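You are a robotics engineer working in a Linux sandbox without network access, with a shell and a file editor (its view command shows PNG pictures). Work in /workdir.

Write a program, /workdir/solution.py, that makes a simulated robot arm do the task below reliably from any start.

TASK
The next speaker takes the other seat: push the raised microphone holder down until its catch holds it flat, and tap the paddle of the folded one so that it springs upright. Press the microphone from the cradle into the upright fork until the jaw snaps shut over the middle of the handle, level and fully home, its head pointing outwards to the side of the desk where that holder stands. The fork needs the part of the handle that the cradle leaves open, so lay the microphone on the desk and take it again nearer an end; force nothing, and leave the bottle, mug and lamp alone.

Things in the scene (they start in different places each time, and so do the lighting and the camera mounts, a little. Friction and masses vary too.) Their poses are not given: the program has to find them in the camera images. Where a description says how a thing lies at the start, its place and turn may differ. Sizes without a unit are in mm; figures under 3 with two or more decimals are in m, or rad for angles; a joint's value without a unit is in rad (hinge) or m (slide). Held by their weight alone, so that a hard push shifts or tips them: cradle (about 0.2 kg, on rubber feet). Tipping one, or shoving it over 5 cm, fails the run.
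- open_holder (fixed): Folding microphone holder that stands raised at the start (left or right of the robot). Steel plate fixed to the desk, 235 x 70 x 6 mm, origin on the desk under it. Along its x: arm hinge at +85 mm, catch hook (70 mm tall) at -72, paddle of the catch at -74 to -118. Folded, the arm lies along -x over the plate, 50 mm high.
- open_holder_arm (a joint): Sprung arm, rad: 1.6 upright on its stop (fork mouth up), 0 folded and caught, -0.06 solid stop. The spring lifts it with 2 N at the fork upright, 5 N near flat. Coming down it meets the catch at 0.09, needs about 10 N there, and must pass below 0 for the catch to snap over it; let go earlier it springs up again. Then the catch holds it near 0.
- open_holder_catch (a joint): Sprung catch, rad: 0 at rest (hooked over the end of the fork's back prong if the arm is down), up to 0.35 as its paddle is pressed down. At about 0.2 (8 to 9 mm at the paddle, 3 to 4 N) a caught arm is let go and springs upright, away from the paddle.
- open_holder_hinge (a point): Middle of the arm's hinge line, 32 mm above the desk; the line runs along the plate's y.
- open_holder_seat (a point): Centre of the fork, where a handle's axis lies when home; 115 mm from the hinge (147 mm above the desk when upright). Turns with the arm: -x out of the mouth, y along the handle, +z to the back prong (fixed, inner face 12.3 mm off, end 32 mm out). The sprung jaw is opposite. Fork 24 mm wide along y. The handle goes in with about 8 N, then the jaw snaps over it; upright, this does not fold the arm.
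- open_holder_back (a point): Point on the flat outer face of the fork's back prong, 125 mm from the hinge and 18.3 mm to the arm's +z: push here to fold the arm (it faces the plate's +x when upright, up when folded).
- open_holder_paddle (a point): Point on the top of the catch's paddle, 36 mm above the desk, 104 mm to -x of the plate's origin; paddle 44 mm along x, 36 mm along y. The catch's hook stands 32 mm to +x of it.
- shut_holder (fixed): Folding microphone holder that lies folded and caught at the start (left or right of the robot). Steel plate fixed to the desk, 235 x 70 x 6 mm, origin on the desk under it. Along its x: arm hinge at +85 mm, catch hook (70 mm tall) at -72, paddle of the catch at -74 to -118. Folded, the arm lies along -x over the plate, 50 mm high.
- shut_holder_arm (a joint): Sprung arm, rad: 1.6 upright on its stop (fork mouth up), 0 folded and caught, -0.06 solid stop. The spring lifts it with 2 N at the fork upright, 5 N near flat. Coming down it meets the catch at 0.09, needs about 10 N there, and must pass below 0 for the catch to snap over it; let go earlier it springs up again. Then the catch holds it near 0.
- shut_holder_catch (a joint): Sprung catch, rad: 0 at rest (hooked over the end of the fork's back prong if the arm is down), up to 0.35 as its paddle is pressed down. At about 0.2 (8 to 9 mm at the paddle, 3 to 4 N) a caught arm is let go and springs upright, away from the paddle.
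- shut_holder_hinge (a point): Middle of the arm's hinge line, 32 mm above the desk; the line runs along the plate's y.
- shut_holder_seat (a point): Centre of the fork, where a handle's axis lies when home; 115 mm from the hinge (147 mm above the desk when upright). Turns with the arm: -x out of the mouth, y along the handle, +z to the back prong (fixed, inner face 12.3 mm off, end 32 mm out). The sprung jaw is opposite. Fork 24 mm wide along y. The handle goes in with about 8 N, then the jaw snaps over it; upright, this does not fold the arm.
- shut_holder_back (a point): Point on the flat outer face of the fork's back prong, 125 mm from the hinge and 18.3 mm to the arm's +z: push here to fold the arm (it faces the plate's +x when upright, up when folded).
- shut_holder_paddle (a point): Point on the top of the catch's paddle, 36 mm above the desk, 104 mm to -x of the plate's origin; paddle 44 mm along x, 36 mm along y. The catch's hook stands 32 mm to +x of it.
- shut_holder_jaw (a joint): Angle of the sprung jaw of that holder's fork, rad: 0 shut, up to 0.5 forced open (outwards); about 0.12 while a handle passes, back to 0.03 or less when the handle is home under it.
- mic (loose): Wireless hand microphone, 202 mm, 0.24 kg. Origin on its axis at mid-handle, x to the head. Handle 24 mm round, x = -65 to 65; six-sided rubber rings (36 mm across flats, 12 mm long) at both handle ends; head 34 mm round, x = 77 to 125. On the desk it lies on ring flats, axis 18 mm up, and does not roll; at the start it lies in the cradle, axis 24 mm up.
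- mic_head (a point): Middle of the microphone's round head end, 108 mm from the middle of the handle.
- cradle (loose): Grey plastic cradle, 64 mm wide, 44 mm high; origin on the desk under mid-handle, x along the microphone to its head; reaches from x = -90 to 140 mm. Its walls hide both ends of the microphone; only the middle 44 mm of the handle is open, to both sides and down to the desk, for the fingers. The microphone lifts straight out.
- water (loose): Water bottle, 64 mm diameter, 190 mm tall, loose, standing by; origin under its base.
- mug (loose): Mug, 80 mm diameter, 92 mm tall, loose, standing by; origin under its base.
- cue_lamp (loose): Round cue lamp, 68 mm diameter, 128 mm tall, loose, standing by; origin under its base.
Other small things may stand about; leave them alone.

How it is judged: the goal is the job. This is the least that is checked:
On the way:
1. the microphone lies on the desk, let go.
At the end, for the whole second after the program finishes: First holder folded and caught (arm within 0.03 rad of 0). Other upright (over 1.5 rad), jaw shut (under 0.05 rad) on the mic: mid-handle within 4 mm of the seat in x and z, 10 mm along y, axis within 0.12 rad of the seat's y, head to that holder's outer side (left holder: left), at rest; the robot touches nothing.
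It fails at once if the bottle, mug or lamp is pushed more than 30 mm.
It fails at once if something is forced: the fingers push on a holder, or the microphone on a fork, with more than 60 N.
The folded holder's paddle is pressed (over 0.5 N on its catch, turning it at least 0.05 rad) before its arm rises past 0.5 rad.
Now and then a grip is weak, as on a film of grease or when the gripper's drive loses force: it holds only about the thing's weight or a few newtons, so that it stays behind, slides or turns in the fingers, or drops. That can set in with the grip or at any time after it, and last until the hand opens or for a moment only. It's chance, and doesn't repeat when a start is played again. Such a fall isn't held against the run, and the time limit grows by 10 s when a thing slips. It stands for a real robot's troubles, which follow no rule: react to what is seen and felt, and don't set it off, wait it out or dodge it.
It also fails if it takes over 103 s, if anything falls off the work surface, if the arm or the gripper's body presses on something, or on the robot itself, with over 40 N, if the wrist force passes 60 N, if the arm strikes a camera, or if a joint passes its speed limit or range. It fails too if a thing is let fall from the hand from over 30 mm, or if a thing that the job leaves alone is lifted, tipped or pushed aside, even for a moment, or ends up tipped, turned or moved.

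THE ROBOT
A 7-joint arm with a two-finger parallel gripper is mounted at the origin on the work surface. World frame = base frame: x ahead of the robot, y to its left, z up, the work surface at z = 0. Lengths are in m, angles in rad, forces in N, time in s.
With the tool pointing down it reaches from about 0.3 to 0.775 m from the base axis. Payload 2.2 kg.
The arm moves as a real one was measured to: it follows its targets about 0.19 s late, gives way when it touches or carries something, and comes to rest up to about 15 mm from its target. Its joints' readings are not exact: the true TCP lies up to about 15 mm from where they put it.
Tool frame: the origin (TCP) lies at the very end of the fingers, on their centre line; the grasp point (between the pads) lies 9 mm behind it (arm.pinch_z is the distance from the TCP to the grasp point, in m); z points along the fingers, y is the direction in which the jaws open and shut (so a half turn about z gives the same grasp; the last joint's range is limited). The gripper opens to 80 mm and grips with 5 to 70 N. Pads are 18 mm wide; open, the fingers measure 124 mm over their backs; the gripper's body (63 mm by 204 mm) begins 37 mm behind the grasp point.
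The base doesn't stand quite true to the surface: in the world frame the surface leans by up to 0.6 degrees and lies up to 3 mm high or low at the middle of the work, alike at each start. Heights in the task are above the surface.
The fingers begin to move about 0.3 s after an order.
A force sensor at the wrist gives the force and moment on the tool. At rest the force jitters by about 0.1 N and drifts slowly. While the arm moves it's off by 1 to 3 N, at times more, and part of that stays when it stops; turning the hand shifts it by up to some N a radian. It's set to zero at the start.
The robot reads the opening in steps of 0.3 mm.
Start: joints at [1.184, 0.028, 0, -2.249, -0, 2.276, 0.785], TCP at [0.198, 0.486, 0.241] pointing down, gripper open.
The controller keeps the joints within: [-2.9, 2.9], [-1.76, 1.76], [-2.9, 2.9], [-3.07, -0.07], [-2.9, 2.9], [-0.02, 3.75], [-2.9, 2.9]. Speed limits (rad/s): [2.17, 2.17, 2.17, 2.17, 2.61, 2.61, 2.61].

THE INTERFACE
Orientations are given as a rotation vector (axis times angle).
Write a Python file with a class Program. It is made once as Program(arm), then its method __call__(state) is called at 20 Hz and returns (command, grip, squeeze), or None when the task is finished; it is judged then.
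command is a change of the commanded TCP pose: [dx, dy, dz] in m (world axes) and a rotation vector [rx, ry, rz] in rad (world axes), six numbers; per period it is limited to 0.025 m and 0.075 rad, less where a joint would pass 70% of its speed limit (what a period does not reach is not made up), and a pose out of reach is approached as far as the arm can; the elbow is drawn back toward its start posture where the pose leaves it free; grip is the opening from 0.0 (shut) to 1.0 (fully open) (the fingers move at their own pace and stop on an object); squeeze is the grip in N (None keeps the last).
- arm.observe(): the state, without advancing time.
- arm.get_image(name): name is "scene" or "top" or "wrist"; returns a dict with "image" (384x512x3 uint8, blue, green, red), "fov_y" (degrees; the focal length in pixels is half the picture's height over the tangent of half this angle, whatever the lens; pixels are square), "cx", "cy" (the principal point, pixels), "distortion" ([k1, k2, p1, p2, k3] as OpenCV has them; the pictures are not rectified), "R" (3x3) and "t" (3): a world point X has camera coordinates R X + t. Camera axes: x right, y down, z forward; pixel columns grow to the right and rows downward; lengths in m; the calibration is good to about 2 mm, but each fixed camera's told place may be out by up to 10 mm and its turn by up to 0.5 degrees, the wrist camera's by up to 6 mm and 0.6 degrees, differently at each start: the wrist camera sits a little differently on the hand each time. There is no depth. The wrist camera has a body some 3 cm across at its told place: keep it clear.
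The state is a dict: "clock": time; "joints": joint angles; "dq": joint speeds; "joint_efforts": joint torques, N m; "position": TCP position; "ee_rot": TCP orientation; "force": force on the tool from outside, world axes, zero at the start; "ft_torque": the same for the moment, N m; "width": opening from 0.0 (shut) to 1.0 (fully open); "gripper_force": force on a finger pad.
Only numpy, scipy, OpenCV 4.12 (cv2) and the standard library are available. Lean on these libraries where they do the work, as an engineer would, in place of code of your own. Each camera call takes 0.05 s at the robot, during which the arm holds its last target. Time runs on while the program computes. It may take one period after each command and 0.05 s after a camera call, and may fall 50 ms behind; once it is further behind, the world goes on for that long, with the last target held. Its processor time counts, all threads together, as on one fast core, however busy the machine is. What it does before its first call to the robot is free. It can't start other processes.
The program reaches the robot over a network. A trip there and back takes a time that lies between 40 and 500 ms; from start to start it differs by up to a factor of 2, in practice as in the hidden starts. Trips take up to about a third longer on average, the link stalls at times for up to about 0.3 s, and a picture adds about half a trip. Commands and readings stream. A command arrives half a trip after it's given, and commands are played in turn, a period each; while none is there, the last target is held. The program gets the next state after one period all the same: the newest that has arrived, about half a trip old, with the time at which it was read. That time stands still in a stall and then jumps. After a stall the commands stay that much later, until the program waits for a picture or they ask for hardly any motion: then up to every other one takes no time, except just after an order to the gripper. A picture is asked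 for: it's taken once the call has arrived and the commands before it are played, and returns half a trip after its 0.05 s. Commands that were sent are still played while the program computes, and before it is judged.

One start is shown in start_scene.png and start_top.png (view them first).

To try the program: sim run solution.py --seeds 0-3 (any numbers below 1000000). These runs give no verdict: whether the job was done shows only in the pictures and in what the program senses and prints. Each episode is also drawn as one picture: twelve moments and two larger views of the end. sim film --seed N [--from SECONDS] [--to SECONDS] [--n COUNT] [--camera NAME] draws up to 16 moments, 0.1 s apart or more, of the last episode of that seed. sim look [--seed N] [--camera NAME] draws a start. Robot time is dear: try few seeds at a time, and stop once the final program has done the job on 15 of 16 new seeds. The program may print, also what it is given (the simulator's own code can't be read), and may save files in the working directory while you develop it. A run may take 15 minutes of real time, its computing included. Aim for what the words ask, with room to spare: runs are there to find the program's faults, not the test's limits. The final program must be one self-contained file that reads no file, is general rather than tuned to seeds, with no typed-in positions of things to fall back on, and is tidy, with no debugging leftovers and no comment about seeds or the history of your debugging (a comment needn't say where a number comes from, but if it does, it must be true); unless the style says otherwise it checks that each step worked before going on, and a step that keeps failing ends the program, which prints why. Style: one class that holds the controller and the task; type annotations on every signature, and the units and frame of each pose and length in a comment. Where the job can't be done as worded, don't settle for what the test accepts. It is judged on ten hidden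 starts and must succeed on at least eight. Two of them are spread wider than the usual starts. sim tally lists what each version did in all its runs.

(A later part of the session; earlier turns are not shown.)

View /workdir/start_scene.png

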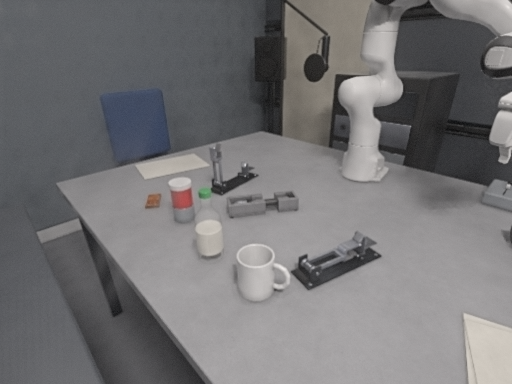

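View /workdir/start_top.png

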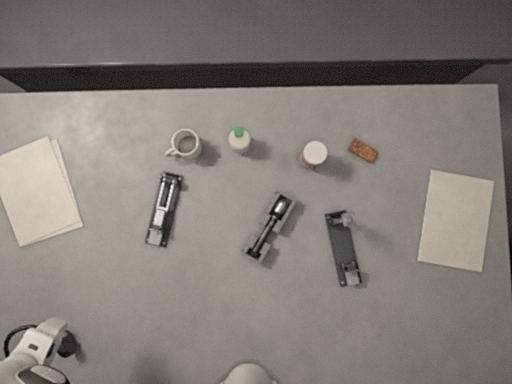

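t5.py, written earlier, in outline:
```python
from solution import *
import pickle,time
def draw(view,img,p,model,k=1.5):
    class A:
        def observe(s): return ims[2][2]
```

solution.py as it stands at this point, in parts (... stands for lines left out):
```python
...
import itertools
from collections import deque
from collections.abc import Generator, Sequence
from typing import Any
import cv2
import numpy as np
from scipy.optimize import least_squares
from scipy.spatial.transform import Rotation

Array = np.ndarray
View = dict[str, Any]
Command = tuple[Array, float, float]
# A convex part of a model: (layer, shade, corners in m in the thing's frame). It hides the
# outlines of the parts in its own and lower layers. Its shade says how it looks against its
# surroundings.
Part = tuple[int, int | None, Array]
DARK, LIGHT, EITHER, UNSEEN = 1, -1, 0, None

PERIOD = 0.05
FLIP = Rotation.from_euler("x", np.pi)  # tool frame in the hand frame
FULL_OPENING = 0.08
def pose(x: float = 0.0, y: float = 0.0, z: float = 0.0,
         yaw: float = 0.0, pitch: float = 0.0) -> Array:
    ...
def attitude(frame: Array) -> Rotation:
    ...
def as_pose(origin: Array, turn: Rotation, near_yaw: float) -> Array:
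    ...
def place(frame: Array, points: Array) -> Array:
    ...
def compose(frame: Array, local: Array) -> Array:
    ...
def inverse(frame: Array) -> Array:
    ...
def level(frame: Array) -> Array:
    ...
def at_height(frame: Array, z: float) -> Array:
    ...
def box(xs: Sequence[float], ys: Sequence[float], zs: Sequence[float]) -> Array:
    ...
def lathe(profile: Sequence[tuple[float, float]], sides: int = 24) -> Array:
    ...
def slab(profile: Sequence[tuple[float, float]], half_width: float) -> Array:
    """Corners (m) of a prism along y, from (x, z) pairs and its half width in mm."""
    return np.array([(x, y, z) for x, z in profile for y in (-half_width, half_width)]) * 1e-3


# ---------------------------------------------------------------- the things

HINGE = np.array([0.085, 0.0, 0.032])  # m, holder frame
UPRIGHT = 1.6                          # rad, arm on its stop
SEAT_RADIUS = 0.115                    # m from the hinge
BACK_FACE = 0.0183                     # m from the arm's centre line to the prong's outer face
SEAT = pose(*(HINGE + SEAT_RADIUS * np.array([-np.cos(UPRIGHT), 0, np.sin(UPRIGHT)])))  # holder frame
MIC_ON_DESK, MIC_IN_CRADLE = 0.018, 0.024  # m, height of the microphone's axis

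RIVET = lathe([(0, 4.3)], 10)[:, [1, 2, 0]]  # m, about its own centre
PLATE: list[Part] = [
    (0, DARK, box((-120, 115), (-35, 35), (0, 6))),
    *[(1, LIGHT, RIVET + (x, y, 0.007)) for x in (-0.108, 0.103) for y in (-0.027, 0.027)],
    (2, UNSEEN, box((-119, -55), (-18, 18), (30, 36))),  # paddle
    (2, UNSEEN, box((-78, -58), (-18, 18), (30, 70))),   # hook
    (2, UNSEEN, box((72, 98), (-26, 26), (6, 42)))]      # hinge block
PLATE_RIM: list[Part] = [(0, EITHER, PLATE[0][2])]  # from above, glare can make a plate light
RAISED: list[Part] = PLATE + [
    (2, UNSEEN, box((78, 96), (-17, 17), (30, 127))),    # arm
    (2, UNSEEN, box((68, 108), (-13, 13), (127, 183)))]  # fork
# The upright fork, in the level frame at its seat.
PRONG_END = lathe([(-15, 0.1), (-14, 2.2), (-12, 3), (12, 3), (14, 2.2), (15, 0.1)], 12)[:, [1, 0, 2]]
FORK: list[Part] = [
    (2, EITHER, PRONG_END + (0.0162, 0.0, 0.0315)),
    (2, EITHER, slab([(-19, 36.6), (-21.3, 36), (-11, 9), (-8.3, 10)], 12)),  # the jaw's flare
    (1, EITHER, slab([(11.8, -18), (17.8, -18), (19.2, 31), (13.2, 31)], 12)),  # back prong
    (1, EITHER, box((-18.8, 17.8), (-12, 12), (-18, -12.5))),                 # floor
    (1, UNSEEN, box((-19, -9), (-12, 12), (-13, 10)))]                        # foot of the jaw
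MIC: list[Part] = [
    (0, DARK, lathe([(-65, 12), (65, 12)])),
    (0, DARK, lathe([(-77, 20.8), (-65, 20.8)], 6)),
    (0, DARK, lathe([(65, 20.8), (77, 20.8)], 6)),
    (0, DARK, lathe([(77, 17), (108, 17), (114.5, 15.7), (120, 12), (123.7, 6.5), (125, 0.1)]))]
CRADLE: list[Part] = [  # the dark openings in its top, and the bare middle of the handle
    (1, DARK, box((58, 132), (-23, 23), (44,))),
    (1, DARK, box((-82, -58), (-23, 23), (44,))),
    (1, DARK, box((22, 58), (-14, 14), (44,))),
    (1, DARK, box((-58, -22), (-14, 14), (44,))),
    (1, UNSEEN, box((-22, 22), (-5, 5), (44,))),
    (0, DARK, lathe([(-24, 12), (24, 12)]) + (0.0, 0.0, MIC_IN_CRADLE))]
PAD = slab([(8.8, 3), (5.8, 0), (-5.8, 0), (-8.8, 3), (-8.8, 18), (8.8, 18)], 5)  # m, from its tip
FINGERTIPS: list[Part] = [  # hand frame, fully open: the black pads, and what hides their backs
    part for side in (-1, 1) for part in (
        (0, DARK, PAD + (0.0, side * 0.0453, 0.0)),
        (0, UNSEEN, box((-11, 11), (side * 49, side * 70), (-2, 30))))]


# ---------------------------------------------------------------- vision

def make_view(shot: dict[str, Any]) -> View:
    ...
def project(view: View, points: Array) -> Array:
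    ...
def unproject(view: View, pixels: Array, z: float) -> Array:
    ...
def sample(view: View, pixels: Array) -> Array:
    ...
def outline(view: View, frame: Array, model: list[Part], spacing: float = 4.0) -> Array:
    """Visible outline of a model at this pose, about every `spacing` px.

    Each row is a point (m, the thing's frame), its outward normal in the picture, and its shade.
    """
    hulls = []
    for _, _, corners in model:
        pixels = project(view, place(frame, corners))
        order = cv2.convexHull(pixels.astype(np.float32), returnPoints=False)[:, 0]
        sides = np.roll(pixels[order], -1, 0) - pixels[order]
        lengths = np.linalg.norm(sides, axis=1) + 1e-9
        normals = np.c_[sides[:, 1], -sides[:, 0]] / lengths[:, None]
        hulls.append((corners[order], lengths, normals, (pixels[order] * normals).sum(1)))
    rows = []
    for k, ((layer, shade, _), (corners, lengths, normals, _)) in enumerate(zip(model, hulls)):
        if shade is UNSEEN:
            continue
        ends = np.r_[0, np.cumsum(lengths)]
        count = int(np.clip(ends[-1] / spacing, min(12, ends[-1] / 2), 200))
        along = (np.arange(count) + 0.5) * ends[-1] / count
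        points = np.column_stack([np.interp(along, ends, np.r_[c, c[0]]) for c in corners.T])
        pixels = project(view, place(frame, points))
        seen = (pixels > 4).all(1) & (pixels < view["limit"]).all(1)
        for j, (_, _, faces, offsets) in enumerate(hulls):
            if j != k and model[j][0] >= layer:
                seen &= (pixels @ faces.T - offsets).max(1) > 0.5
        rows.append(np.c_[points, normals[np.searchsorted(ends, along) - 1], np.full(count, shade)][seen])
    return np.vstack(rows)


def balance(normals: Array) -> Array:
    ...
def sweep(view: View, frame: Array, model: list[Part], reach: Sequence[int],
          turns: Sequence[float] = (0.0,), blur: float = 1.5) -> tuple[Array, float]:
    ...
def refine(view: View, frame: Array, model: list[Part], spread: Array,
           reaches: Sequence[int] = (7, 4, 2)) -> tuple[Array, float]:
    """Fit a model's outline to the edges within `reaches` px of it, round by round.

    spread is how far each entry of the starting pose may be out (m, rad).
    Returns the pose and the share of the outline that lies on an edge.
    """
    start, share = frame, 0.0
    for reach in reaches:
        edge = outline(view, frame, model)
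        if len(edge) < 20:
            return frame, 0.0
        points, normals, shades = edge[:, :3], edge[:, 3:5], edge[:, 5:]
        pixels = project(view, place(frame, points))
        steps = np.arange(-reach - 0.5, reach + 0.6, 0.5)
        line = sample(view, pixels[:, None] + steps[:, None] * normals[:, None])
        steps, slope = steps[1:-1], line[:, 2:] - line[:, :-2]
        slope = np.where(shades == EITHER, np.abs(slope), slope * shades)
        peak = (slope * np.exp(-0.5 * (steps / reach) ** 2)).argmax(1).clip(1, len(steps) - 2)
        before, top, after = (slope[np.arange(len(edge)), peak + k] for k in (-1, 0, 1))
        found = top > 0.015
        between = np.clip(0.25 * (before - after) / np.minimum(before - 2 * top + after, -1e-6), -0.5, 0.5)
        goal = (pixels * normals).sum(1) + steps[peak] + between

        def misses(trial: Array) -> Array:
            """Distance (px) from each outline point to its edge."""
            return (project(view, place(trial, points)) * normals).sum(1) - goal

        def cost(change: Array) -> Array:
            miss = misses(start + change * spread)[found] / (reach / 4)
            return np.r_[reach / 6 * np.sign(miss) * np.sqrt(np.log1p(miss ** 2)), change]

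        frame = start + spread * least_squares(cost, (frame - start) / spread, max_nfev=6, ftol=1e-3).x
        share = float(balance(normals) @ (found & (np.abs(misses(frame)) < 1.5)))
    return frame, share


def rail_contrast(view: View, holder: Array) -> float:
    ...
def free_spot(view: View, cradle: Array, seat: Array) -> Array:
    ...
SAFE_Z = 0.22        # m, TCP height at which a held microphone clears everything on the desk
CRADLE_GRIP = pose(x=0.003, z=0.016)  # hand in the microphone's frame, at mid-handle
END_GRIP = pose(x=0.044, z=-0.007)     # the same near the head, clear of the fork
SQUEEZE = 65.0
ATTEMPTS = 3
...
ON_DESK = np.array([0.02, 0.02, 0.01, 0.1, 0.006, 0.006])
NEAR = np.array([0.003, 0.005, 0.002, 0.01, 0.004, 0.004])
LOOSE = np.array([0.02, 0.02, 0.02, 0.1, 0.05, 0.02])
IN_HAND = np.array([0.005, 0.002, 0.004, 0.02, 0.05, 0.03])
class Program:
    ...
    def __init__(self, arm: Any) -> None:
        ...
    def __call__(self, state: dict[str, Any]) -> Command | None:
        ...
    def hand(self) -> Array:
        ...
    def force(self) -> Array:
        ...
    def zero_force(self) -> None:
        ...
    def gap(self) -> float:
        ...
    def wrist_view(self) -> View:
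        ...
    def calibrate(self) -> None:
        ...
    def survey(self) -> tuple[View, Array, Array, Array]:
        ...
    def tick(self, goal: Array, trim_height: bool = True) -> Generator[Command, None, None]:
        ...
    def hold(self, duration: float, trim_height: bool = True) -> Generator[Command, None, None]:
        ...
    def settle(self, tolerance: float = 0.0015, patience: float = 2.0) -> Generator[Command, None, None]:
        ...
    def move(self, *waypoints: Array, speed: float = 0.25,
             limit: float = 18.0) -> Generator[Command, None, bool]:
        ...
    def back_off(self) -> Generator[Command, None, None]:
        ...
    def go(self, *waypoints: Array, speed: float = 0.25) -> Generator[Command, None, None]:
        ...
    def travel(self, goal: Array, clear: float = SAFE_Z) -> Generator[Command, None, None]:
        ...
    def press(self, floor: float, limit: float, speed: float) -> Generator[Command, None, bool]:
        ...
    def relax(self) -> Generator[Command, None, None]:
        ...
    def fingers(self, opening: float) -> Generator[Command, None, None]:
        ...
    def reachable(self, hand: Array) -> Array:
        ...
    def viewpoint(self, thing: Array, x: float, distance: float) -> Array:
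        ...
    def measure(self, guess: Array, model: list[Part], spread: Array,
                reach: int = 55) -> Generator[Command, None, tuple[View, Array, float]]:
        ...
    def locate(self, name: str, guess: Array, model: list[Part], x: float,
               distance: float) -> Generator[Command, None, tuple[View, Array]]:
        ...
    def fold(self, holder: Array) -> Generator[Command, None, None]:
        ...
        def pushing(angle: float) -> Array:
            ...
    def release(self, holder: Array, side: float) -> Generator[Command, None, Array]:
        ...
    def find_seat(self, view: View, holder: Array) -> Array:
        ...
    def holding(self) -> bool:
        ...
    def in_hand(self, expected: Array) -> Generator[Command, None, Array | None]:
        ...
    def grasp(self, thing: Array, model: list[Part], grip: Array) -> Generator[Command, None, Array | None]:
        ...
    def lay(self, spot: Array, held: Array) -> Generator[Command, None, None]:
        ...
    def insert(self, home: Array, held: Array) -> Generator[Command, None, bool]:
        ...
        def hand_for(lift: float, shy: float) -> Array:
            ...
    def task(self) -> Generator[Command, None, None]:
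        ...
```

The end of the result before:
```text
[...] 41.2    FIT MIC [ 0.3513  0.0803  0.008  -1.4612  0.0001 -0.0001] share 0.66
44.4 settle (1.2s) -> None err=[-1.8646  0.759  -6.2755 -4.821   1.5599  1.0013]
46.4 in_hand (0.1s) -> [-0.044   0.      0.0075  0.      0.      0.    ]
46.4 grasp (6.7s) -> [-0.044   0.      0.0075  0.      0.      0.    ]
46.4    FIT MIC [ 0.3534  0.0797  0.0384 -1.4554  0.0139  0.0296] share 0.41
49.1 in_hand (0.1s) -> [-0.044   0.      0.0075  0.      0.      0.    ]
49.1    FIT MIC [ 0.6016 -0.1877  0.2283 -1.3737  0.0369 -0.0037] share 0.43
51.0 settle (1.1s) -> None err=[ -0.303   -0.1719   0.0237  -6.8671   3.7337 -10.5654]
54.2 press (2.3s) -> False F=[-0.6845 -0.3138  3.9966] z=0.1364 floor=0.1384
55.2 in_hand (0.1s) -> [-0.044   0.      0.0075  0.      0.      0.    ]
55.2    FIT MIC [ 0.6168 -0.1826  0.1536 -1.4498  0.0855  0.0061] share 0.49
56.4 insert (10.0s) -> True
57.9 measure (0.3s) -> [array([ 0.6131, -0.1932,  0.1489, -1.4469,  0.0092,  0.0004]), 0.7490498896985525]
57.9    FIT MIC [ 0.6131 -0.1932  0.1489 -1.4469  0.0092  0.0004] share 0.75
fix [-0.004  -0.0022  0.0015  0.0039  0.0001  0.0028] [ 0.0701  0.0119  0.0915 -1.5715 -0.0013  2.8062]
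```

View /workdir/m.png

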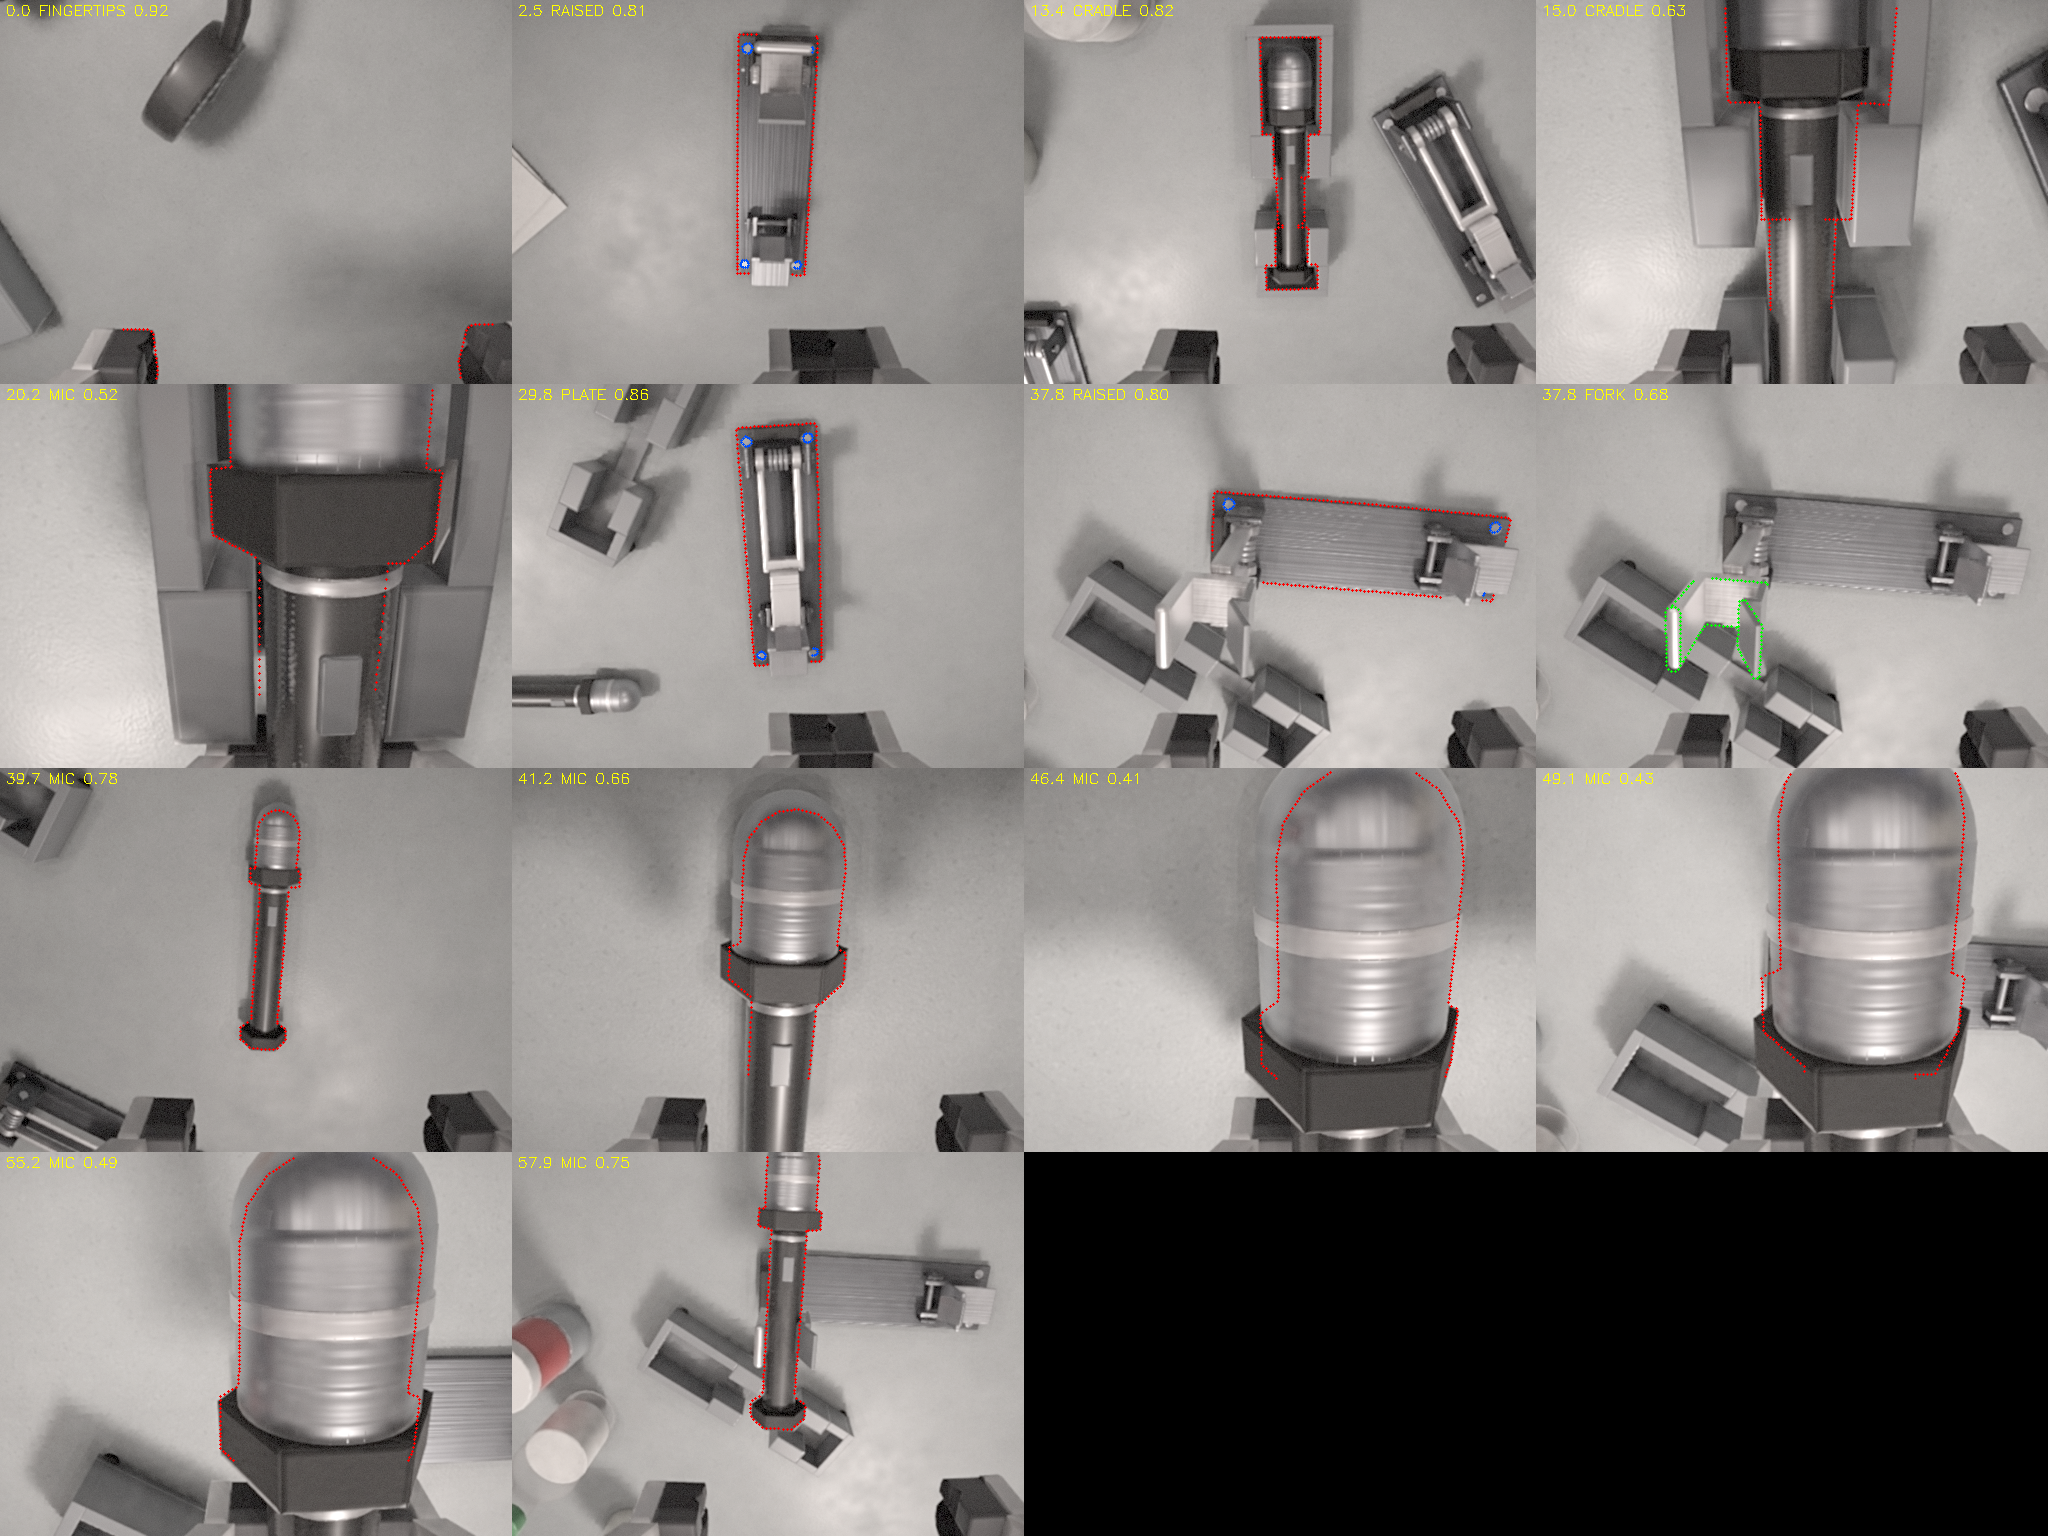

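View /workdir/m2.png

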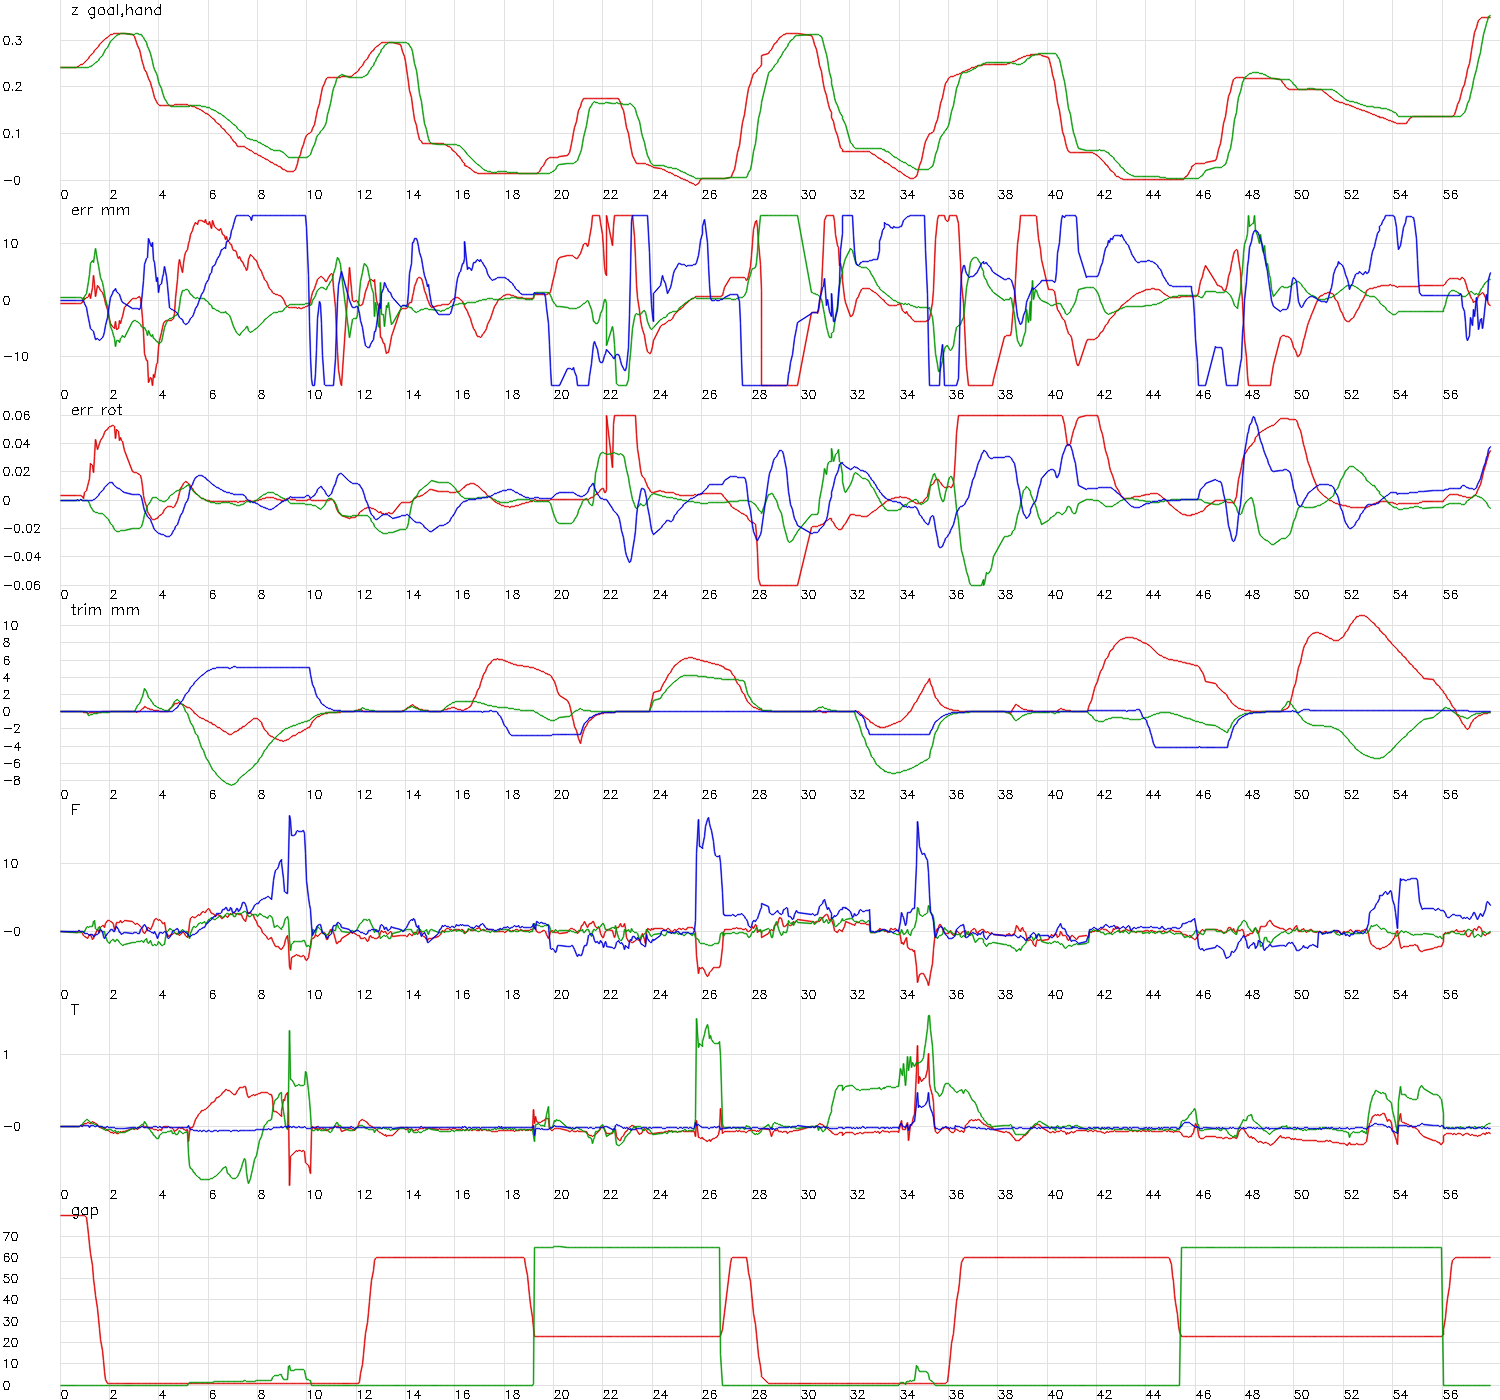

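```bash
cd /workdir; cp d/s0.pkl d/a0.pkl; python3 - <<'E'
s=open('solution.py').read()
def rep(a,b):
    global s
    assert a in s,a
    s=s.replace(a,b)
rep('''# A convex part of a model: (layer, shade, corners in m in the thing's frame). It hides the
# outlines of the parts in its own and lower layers. Its shade says how it looks against its
# surroundings.''','''# A convex part of a model: (layer, shade, corners in m in the thing's frame). It hides the
# parts in lower layers, and those in its own that lie further from the camera along x.
# Its shade says how it looks against its surroundings.''')
a=s.index('MIC: list');b=s.index('PAD = slab')
s=s[:a]+'''MIC: list[Part] = [
    (0, DARK, lathe([(-77, 20.8), (-65, 20.8)], 6)),
    (0, DARK, lathe([(-64, 12), (59, 12)])),
    (0, UNSEEN, lathe([(59.5, 12.3), (64.5, 12.3)])),  # bright band
    (0, DARK, lathe([(65, 20.8), (77, 20.8)], 6)),
    (0, LIGHT, lathe([(77.1, 17), (79, 17)])),         # where the head meets its ring
    (0, UNSEEN, lathe([(80, 17.2), (108, 17.5), (120, 12), (125, 1)]))]  # the head mirrors the desk
CRADLE: list[Part] = [  # the dark openings in its top, and the bare middle of the handle
    (1, DARK, box((58, 132), (-23, 23), (44,))),
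    (1, DARK, box((-82, -58), (-23, 23), (44,))),
    (1, DARK, box((22, 58), (-14, 14), (44,))),
    (1, DARK, box((-58, -22), (-14, 14), (44,))),
    (2, UNSEEN, box((-60, 60), (-12.5, 12.5), (44,))),
    (0, DARK, lathe([(-24, 12), (24, 12)]) + (0.0, 0.0, MIC_IN_CRADLE))]
'''+s[b:]
rep("(2, UNSEEN, box((-60, 60), (-12.5, 12.5), (44,))),","*[(2, UNSEEN, box((x - 1, x + 1), (-14, 14), (44,))) for x in (-58, -22, 22, 58)],")
rep("(0, UNSEEN, box((-11, 11)","(1, UNSEEN, box((-11, 11)")
rep('''    hulls = []
    for _, _, corners in model:
        pixels = project(view, place(frame, corners))
''','''    turn = attitude(frame).as_matrix()
    eye_x = (view["eye"] - frame[:3]) @ turn[:, 0]
    ranks = [layer - max(c[:, 0].min() - eye_x, eye_x - c[:, 0].max(), 0.0) for layer, _, c in model]
    hulls = []
    for _, _, corners in model:
        pixels = project(view, frame[:3] + corners @ turn.T)
''')
rep("for k, ((layer, shade, _), (corners, lengths, normals, _)) in enumerate(zip(model, hulls)):","for rank, (_, shade, _), (corners, lengths, normals, _) in zip(ranks, model, hulls):")
rep('''        pixels = project(view, place(frame, points))
        seen =''','''        pixels = project(view, frame[:3] + points @ turn.T)
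        seen =''')
rep('''        for j, (_, _, faces, offsets) in enumerate(hulls):
            if j != k and model[j][0] >= layer:''','''        for other_rank, (_, _, faces, offsets) in zip(ranks, hulls):
            if other_rank > rank:''')
open('solution.py','w').write(s)
E
cat > t7.py <<'E'
from t5 import *
import solution
L=pickle.load(open('d/a0.pkl','rb'));o=[]
lg=L['log'];dq=np.array([l[0]['dq'] for l in lg]);print(np.abs(dq).max(0),[round(lg[i][0]['clock'],1) for i in np.abs(dq).argmax(0)])
for v,f0,f,sh,n,t in L['fits']:
    if n not in('MIC','CRADLE'):continue
    img=L['shots'][v['idx']];v=dict(v,log=make_view(img)['log']);m=MIC
    h=v['hand']
    if t<14: m=CRADLE;g,_=sweep(v,f,m,(55,55));r,sh=refine(v,g,m,ON_DESK);c=r
    elif t<16: g,_=sweep(v,level(c)+pose(z=.024),m,(25,25));r,sh=refine(v,g,m,NEAR)
    elif t<40 and t>30 or t>57: g,_=sweep(v,level(at_height(f,.018 if t<50 else .151)),m,(55,55));r,sh=refine(v,g,m,LOOSE);c=r
    elif t<42 and t>40: g,_=sweep(v,level(c),m,(25,25));r,sh=refine(v,g,m,NEAR)
    else: g,_=sweep(v,compose(h,pose(-.003 if t<30 else -.044,0,.0075)),m,(12,45),blur=2.5);r,sh=refine(v,g,m,IN_HAND,(14,7,3))
    print(t,r,sh,compose(inverse(h),r));o.append(draw(v,img['image'],r,m,1.25))
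while len(o)%3:o.append(o[0]*0)
cv2.imwrite('m.png',np.vstack([np.hstack(o[i:i+3]) for i in range(0,len(o),3)]))
E
python3 t7.py
```

View /workdir/m.png

```text
[0.4616 1.2335 0.4533 1.1789 1.7789 1.4112 1.814 ] [12.8, 28.2, 29.1, 31.2, 31.5, 31.2, 36.9]
13.45 [ 0.6035 -0.0568  0.0024 -0.4188 -0.0018  0.0003] 0.8625348441700241 [-0.0527  0.0051 -0.2919  0.008   0.02    0.0143]
14.975 [ 0.6016 -0.0471  0.0264 -0.4135  0.0015 -0.    ] 0.6197973626095902 [-0.0073  0.0112 -0.0491 -0.0023 -0.0121  0.021 ]
20.175 [ 0.612  -0.0475  0.0522 -0.4446  0.0328 -0.0132] 0.5353055842023453 [-0.009   0.0026  0.016  -0.0181  0.0483 -0.0191]
39.7083 [ 0.3542  0.0684  0.014  -1.4579  0.0281  0.0011] 0.6650938539384332 [-0.0446  0.0038 -0.2582 -0.0687  0.0463 -0.0204]
41.2333 [ 0.3521  0.077   0.0156 -1.4476 -0.0006  0.    ] 0.7607244690984964 [-0.0458  0.0118 -0.0482 -0.0477 -0.0017 -0.0046]
46.3667 [ 0.3599  0.0834  0.0322 -1.4935 -0.0345  0.0326] 0.7262437369074615 [-0.0449  0.0036  0.0045 -0.0298 -0.032   0.0159]
49.1083 [ 0.6025 -0.1805  0.228  -1.3864 -0.0327  0.0016] 0.7501037932991983 [-0.0414  0.0017  0.0134 -0.0115 -0.0031 -0.0181]
55.2 [ 0.6155 -0.1833  0.1494 -1.4312 -0.0075 -0.0053] 0.7891999050591568 [-0.0412  0.0007  0.0128 -0.0007 -0.0019 -0.0115]
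57.8917 [ 0.6131 -0.1931  0.1486 -1.4448  0.0137  0.0018] 0.5912367759280911 [-0.0109  0.0029 -0.2075 -0.0548  0.0179 -0.0367]
```

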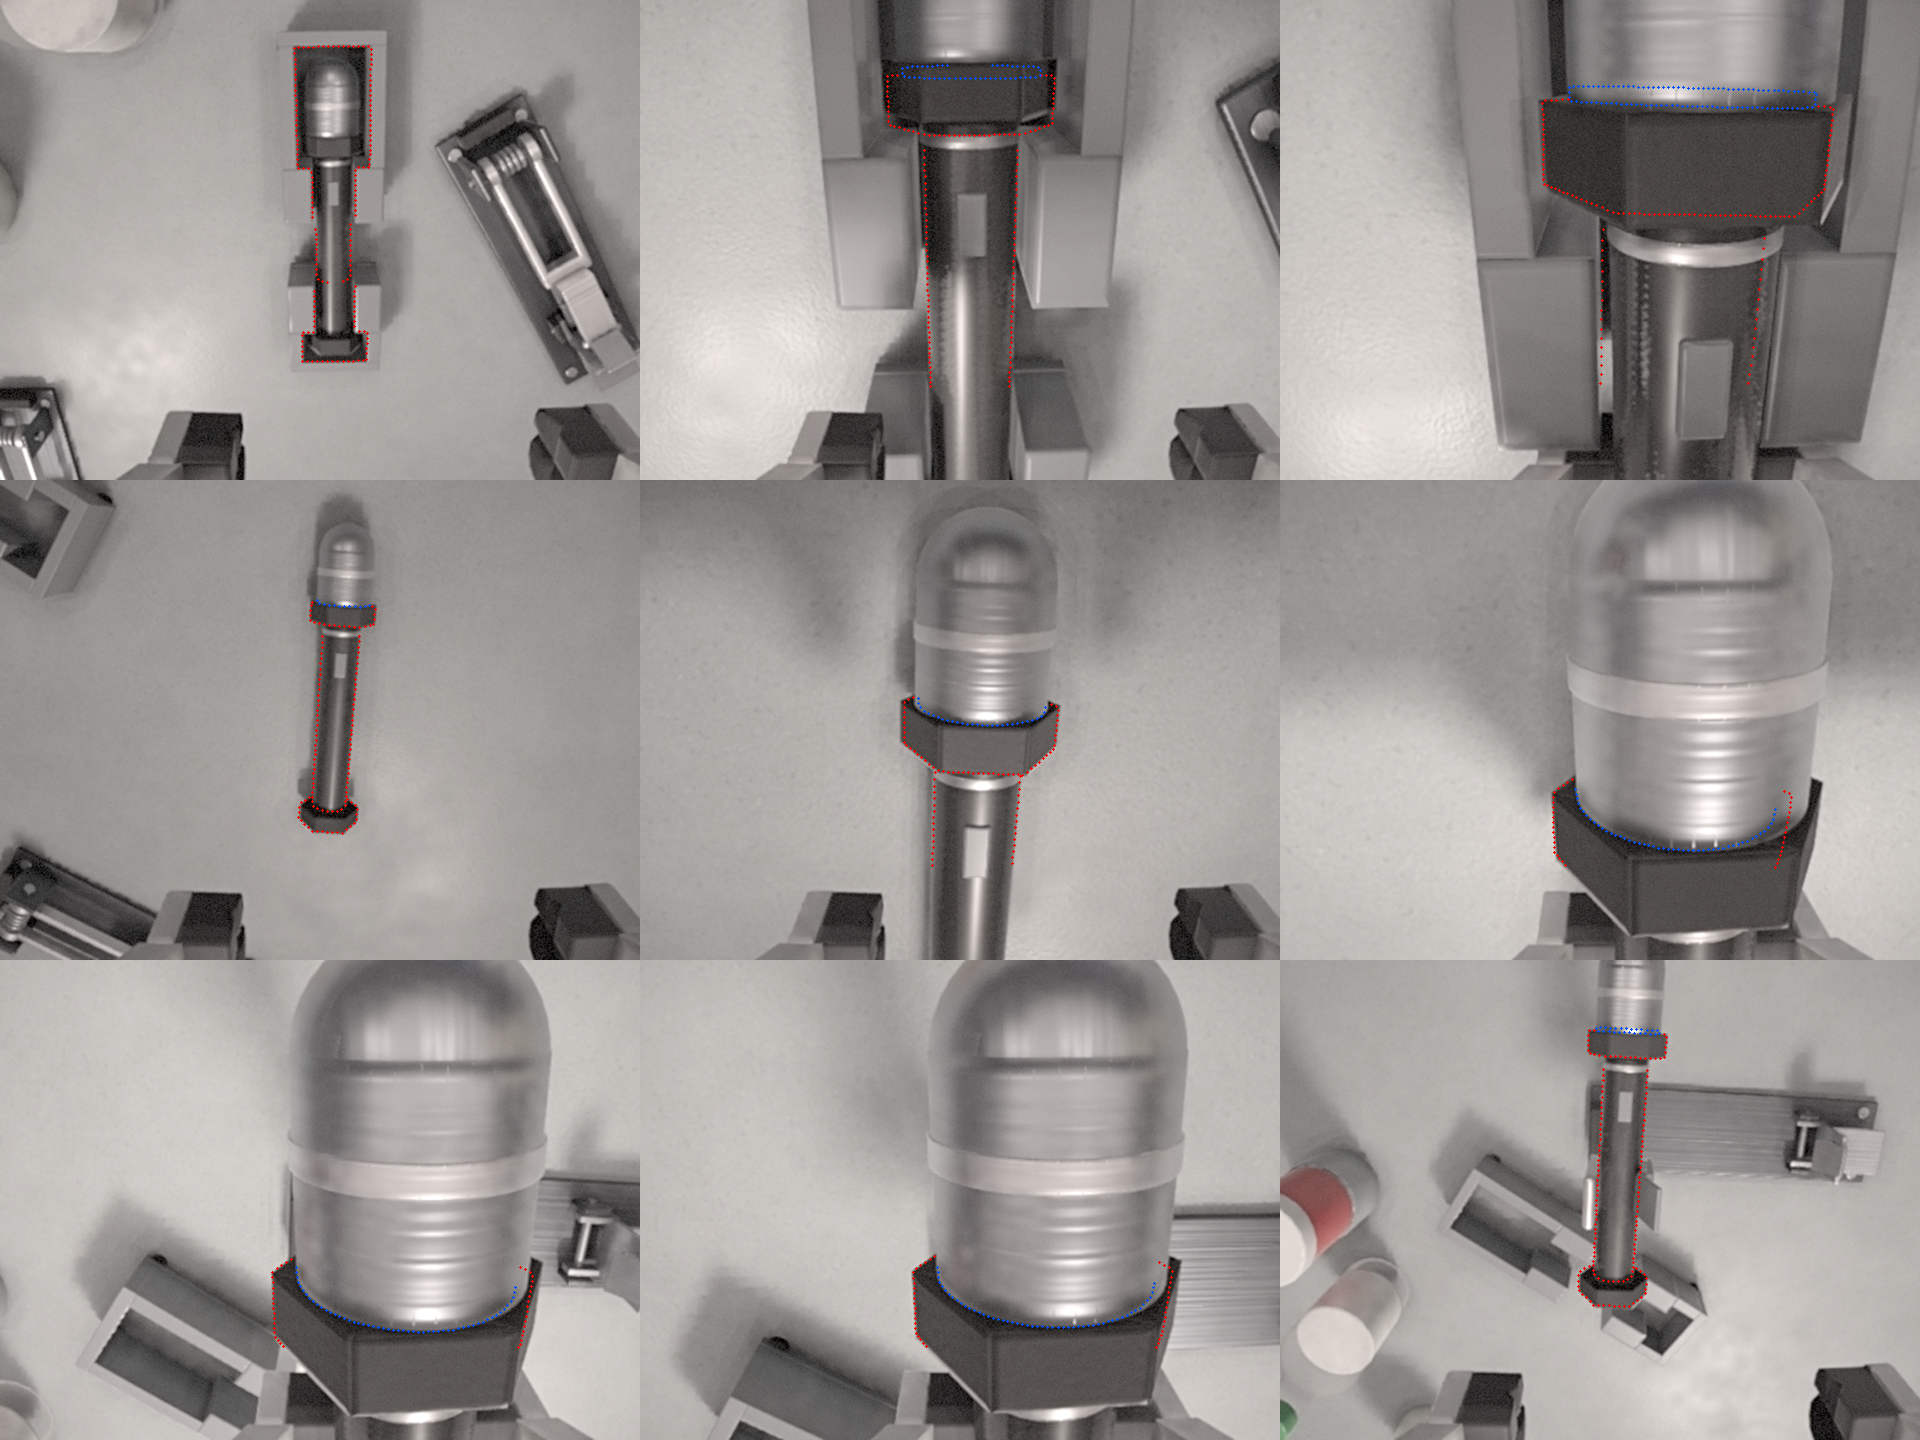

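```bash
cd /workdir; cat > exp3.py <<'E'
def _task(self):
    self.calibrate()
    top, cradle, raised, folded = self.survey()
    def snap(tag, g, m):
        v = self.wrist_view(); st = self.arm.observe()
        f, _ = sweep(v, g, m, (55, 55), (-.035, 0, .035)); f, sh = refine(v, f, m, ON_DESK)
        print(tag.ljust(10), (f*1e3).round(1), round(sh, 2), (v['hand']).round(3), 'q', st['joints'].round(2), 'dq', np.abs(st['dq']).max().round(2)); return level(f)
    vp = self.viewpoint(folded, 0, .42)
    yield from self.go(vp); yield from self.hold(.25); g = snap('arrive', folded, PLATE)
    yield from self.hold(.5); snap('+.5', g, PLATE)
    yield from self.hold(1.5); snap('+2', g, PLATE)
    for tag, d in (('from -y', pose(y=-.08)), ('from +y', pose(y=.08)), ('from +x', pose(x=.05)), ('from -z', pose(z=-.08))):
        yield from self.go(vp + d); yield from self.go(vp); yield from self.hold(.7); snap(tag, g, PLATE)
    for d in (.32, .22):
        yield from self.go(self.viewpoint(g, -.04, d)); yield from self.hold(.7); snap('d%.2f' % d, g, PLATE)
    for yaw in (-1.57, 1.57):
        for d in (.3, .45):
            yield from self.go(self.viewpoint(g + pose(yaw=yaw), 0, d)); yield from self.hold(.7); snap('y%.1f %.2f' % (yaw, d), g, PLATE)
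_P.task = _task
E
cat solution.py devtail.py exp3.py > dev.py; sim run dev.py --seeds 0-1
```

```text
seed 0: ran (33.02 s, 1.5 s of it while the program computed)
  peaks (forces smoothed over 0.04 s; joint_speed as a share of its limit): {'wrist_N': 1.96, 'joint_speed': 0.55}
  printed:
    arrive     [ 522.  -199.7    3.5  134.     1.5    0.1] 0.83 [ 0.557 -0.191  0.314  0.103 -0.01  -0.025] q [ 0.1   0.13 -0.44 -1.94  0.05  2.07  0.32] dq 0.13
    +.5        [ 521.9 -200.1    3.4  134.4    1.5    0.2] 0.88 [ 0.558 -0.19   0.315  0.106 -0.006 -0.013] q [ 0.03  0.13 -0.37 -1.93  0.05  2.06  0.32] dq 0.12
    +2         [ 521.8 -200.3    3.5  133.7    1.3   -0.1] 0.87 [ 0.56  -0.189  0.315  0.108 -0.005  0.01 ] q [-0.12  0.13 -0.22 -1.91  0.05  2.04  0.32] dq 0.06
    from -y    [ 521.8 -200.8    3.3  133.9    1.5    0.2] 0.86 [ 0.562 -0.191  0.314  0.115  0.011  0.015] q [-0.23  0.15 -0.11 -1.89  0.03  2.02  0.33] dq 0.03
    from +y    [ 522.1 -200.3    2.8  133.5    1.6    0.2] 0.85 [ 0.556 -0.189  0.316  0.097 -0.003 -0.006] q [-0.27  0.12 -0.06 -1.93  0.    2.05  0.36] dq 0.02
    from +x    [ 521.7 -200.9    2.9  132.9    1.3   -0. ] 0.88 [ 0.567 -0.191  0.316  0.101  0.013  0.003] q [-0.29  0.16 -0.04 -1.87  0.    2.01  0.36] dq 0.01
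    from -z    [ 522.1 -200.5    3.3  134.     1.8   -0.1] 0.89 [ 0.561 -0.19   0.316  0.102 -0.014 -0.007] q [-0.3   0.12 -0.03 -1.92  0.    2.06  0.35] dq 0.02
    d0.32      [ 518.5 -196.9   -4.5  139.5    0.    -0.5] 0.89 [ 0.497 -0.217  0.221  0.126  0.014  0.006] q [-0.37  0.11 -0.04 -2.2   0.    2.3   0.24] dq 0.03
    d0.22      [ 521.1 -192.    -2.4  146.2   -0.4   -0.9] 0.85 [ 0.465 -0.217  0.126  0.134  0.007 -0.004] q [-0.39  0.22 -0.04 -2.35  0.    2.56  0.21] dq 0.01
    y-1.6 0.30 [ 523.  -193.2    0.1  145.8   -0.5   -2.1] 0.78 [ 0.512 -0.208  0.198 -1.415 -0.013  0.002] q [-0.28  0.17 -0.1  -2.19  0.01  2.37  1.81] dq 0.02
    y-1.6 0.45 [ 521.9 -200.6    2.4  134.5    0.    -1.7] 0.81 [ 0.518 -0.241  0.348 -1.447 -0.002  0.014] q [-0.35  0.04 -0.08 -1.94  0.01  2.    1.79] dq 0.02
    y1.6 0.30  [ 523.5 -196.9    3.7  141.2    0.5   -2. ] 0.88 [ 0.533 -0.192  0.206  1.69  -0.011  0.003] q [-0.43  0.2   0.08 -2.12 -0.01  2.32 -1.24] dq 0.02
    y1.6 0.45  [ 522.6 -203.1    6.3  132.8   -0.1   -0.4] 0.84 [ 0.529 -0.16   0.346  1.72   0.017 -0.01 ] q [-0.36 -0.01  0.07 -2.02 -0.01  2.02 -1.22] dq 0.02
    ID 87506f
seed 1: ran (31.62 s, 0.99 s of it while the program computed)
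  peaks (forces smoothed over 0.04 s; joint_speed as a share of its limit): {'wrist_N': 1.54, 'joint_speed': 0.53}
  printed:
    arrive     [421.5 351.6   8.5 -54.7   0.9  -0.1] 0.86 [ 0.429  0.35   0.315 -0.03  -0.016  0.011] q [ 0.88  0.02 -0.19 -2.07  0.    2.1   1.51] dq 0.04
    +.5        [418.3 351.9   6.6 -54.7  -1.2  -0.1] 0.82 [ 0.428  0.352  0.314 -0.038 -0.013  0.007] q [ 0.85  0.02 -0.16 -2.06 -0.    2.09  1.51] dq 0.04
    +2         [418.4 351.7   5.2 -55.4  -2.   -0.3] 0.93 [ 0.429  0.354  0.315 -0.053 -0.001 -0.003] q [ 0.79  0.03 -0.1  -2.04 -0.    2.07  1.53] dq 0.02
    from -y    [420.  351.6   7.2 -55.3  -0.9  -0.2] 0.79 [ 0.424  0.35   0.316 -0.037  0.004 -0.005] q [ 0.73  0.02 -0.04 -2.06  0.    2.07  1.51] dq 0.01
    from +y    [418.6 351.6   6.  -54.9  -1.7  -0.3] 0.88 [ 0.433  0.356  0.313 -0.064  0.007 -0.009] q [ 0.72  0.05 -0.03 -2.02  0.    2.06  1.54] dq 0.02
    from +x    [418.7 351.7   6.8 -56.3  -0.6  -0.2] 0.77 [ 0.428  0.357  0.316 -0.035  0.006 -0.006] q [ 0.71  0.04 -0.01 -2.03  0.    2.06  1.52] dq 0.02
    from -z    [418.3 351.8   6.5 -54.9  -1.1  -0. ] 0.87 [ 0.429  0.355  0.315 -0.05  -0.01   0.009] q [ 0.7   0.03 -0.01 -2.05 -0.    2.09  1.53] dq 0.01
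    d0.32      [417.1 355.4   5.3 -48.5  -0.8  -0.1] 0.87 [ 0.394  0.339  0.226 -0.045  0.012 -0.012] q [ 0.71  0.04  0.   -2.27 -0.    2.3   1.54] dq 0.01
    d0.22      [412.5 359.8   2.9 -42.2  -3.4  -0.1] 0.96 [ 0.363  0.34   0.129 -0.052  0.007 -0.003] q [ 0.74  0.18  0.02 -2.4  -0.    2.57  1.59] dq 0.01
    y-1.6 0.30 [415.7 356.7   2.7 -41.   -0.5  -0.6] 0.78 [ 0.414  0.346  0.202 -1.292 -0.004  0.013] q [ 0.78  0.12 -0.08 -2.24  0.    2.37  2.77] dq 0.01
    y-1.6 0.45 [419.6 350.8   4.9 -50.    0.3  -0.5] 0.88 [ 0.409  0.313  0.353 -1.362  0.021  0.004] q [ 0.75 -0.13 -0.1  -2.13  0.    2.01  2.8 ] dq 0.02
    y1.6 0.30  [416.5 354.    2.  -52.8  -2.4   1.4] 0.87 [ 0.432  0.351  0.209  1.508  0.013 -0.005] q [ 0.69  0.17 -0.01 -2.16 -0.01  2.32 -0.03] dq 0.01
    y1.6 0.45  [422.1 349.3   4.4 -66.2  -0.9   1. ] 0.87 [ 0.439  0.391  0.353  1.528 -0.011 -0.012] q [ 0.71  0.09  0.02 -1.87 -0.    1.97 -0.01] dq 0.02
    ID 2c14f7
seed 0 drawn, picture: /workdir/pics/film_6_0.png
seed 1 drawn, picture: /workdir/pics/film_6_1.png
2 run
```

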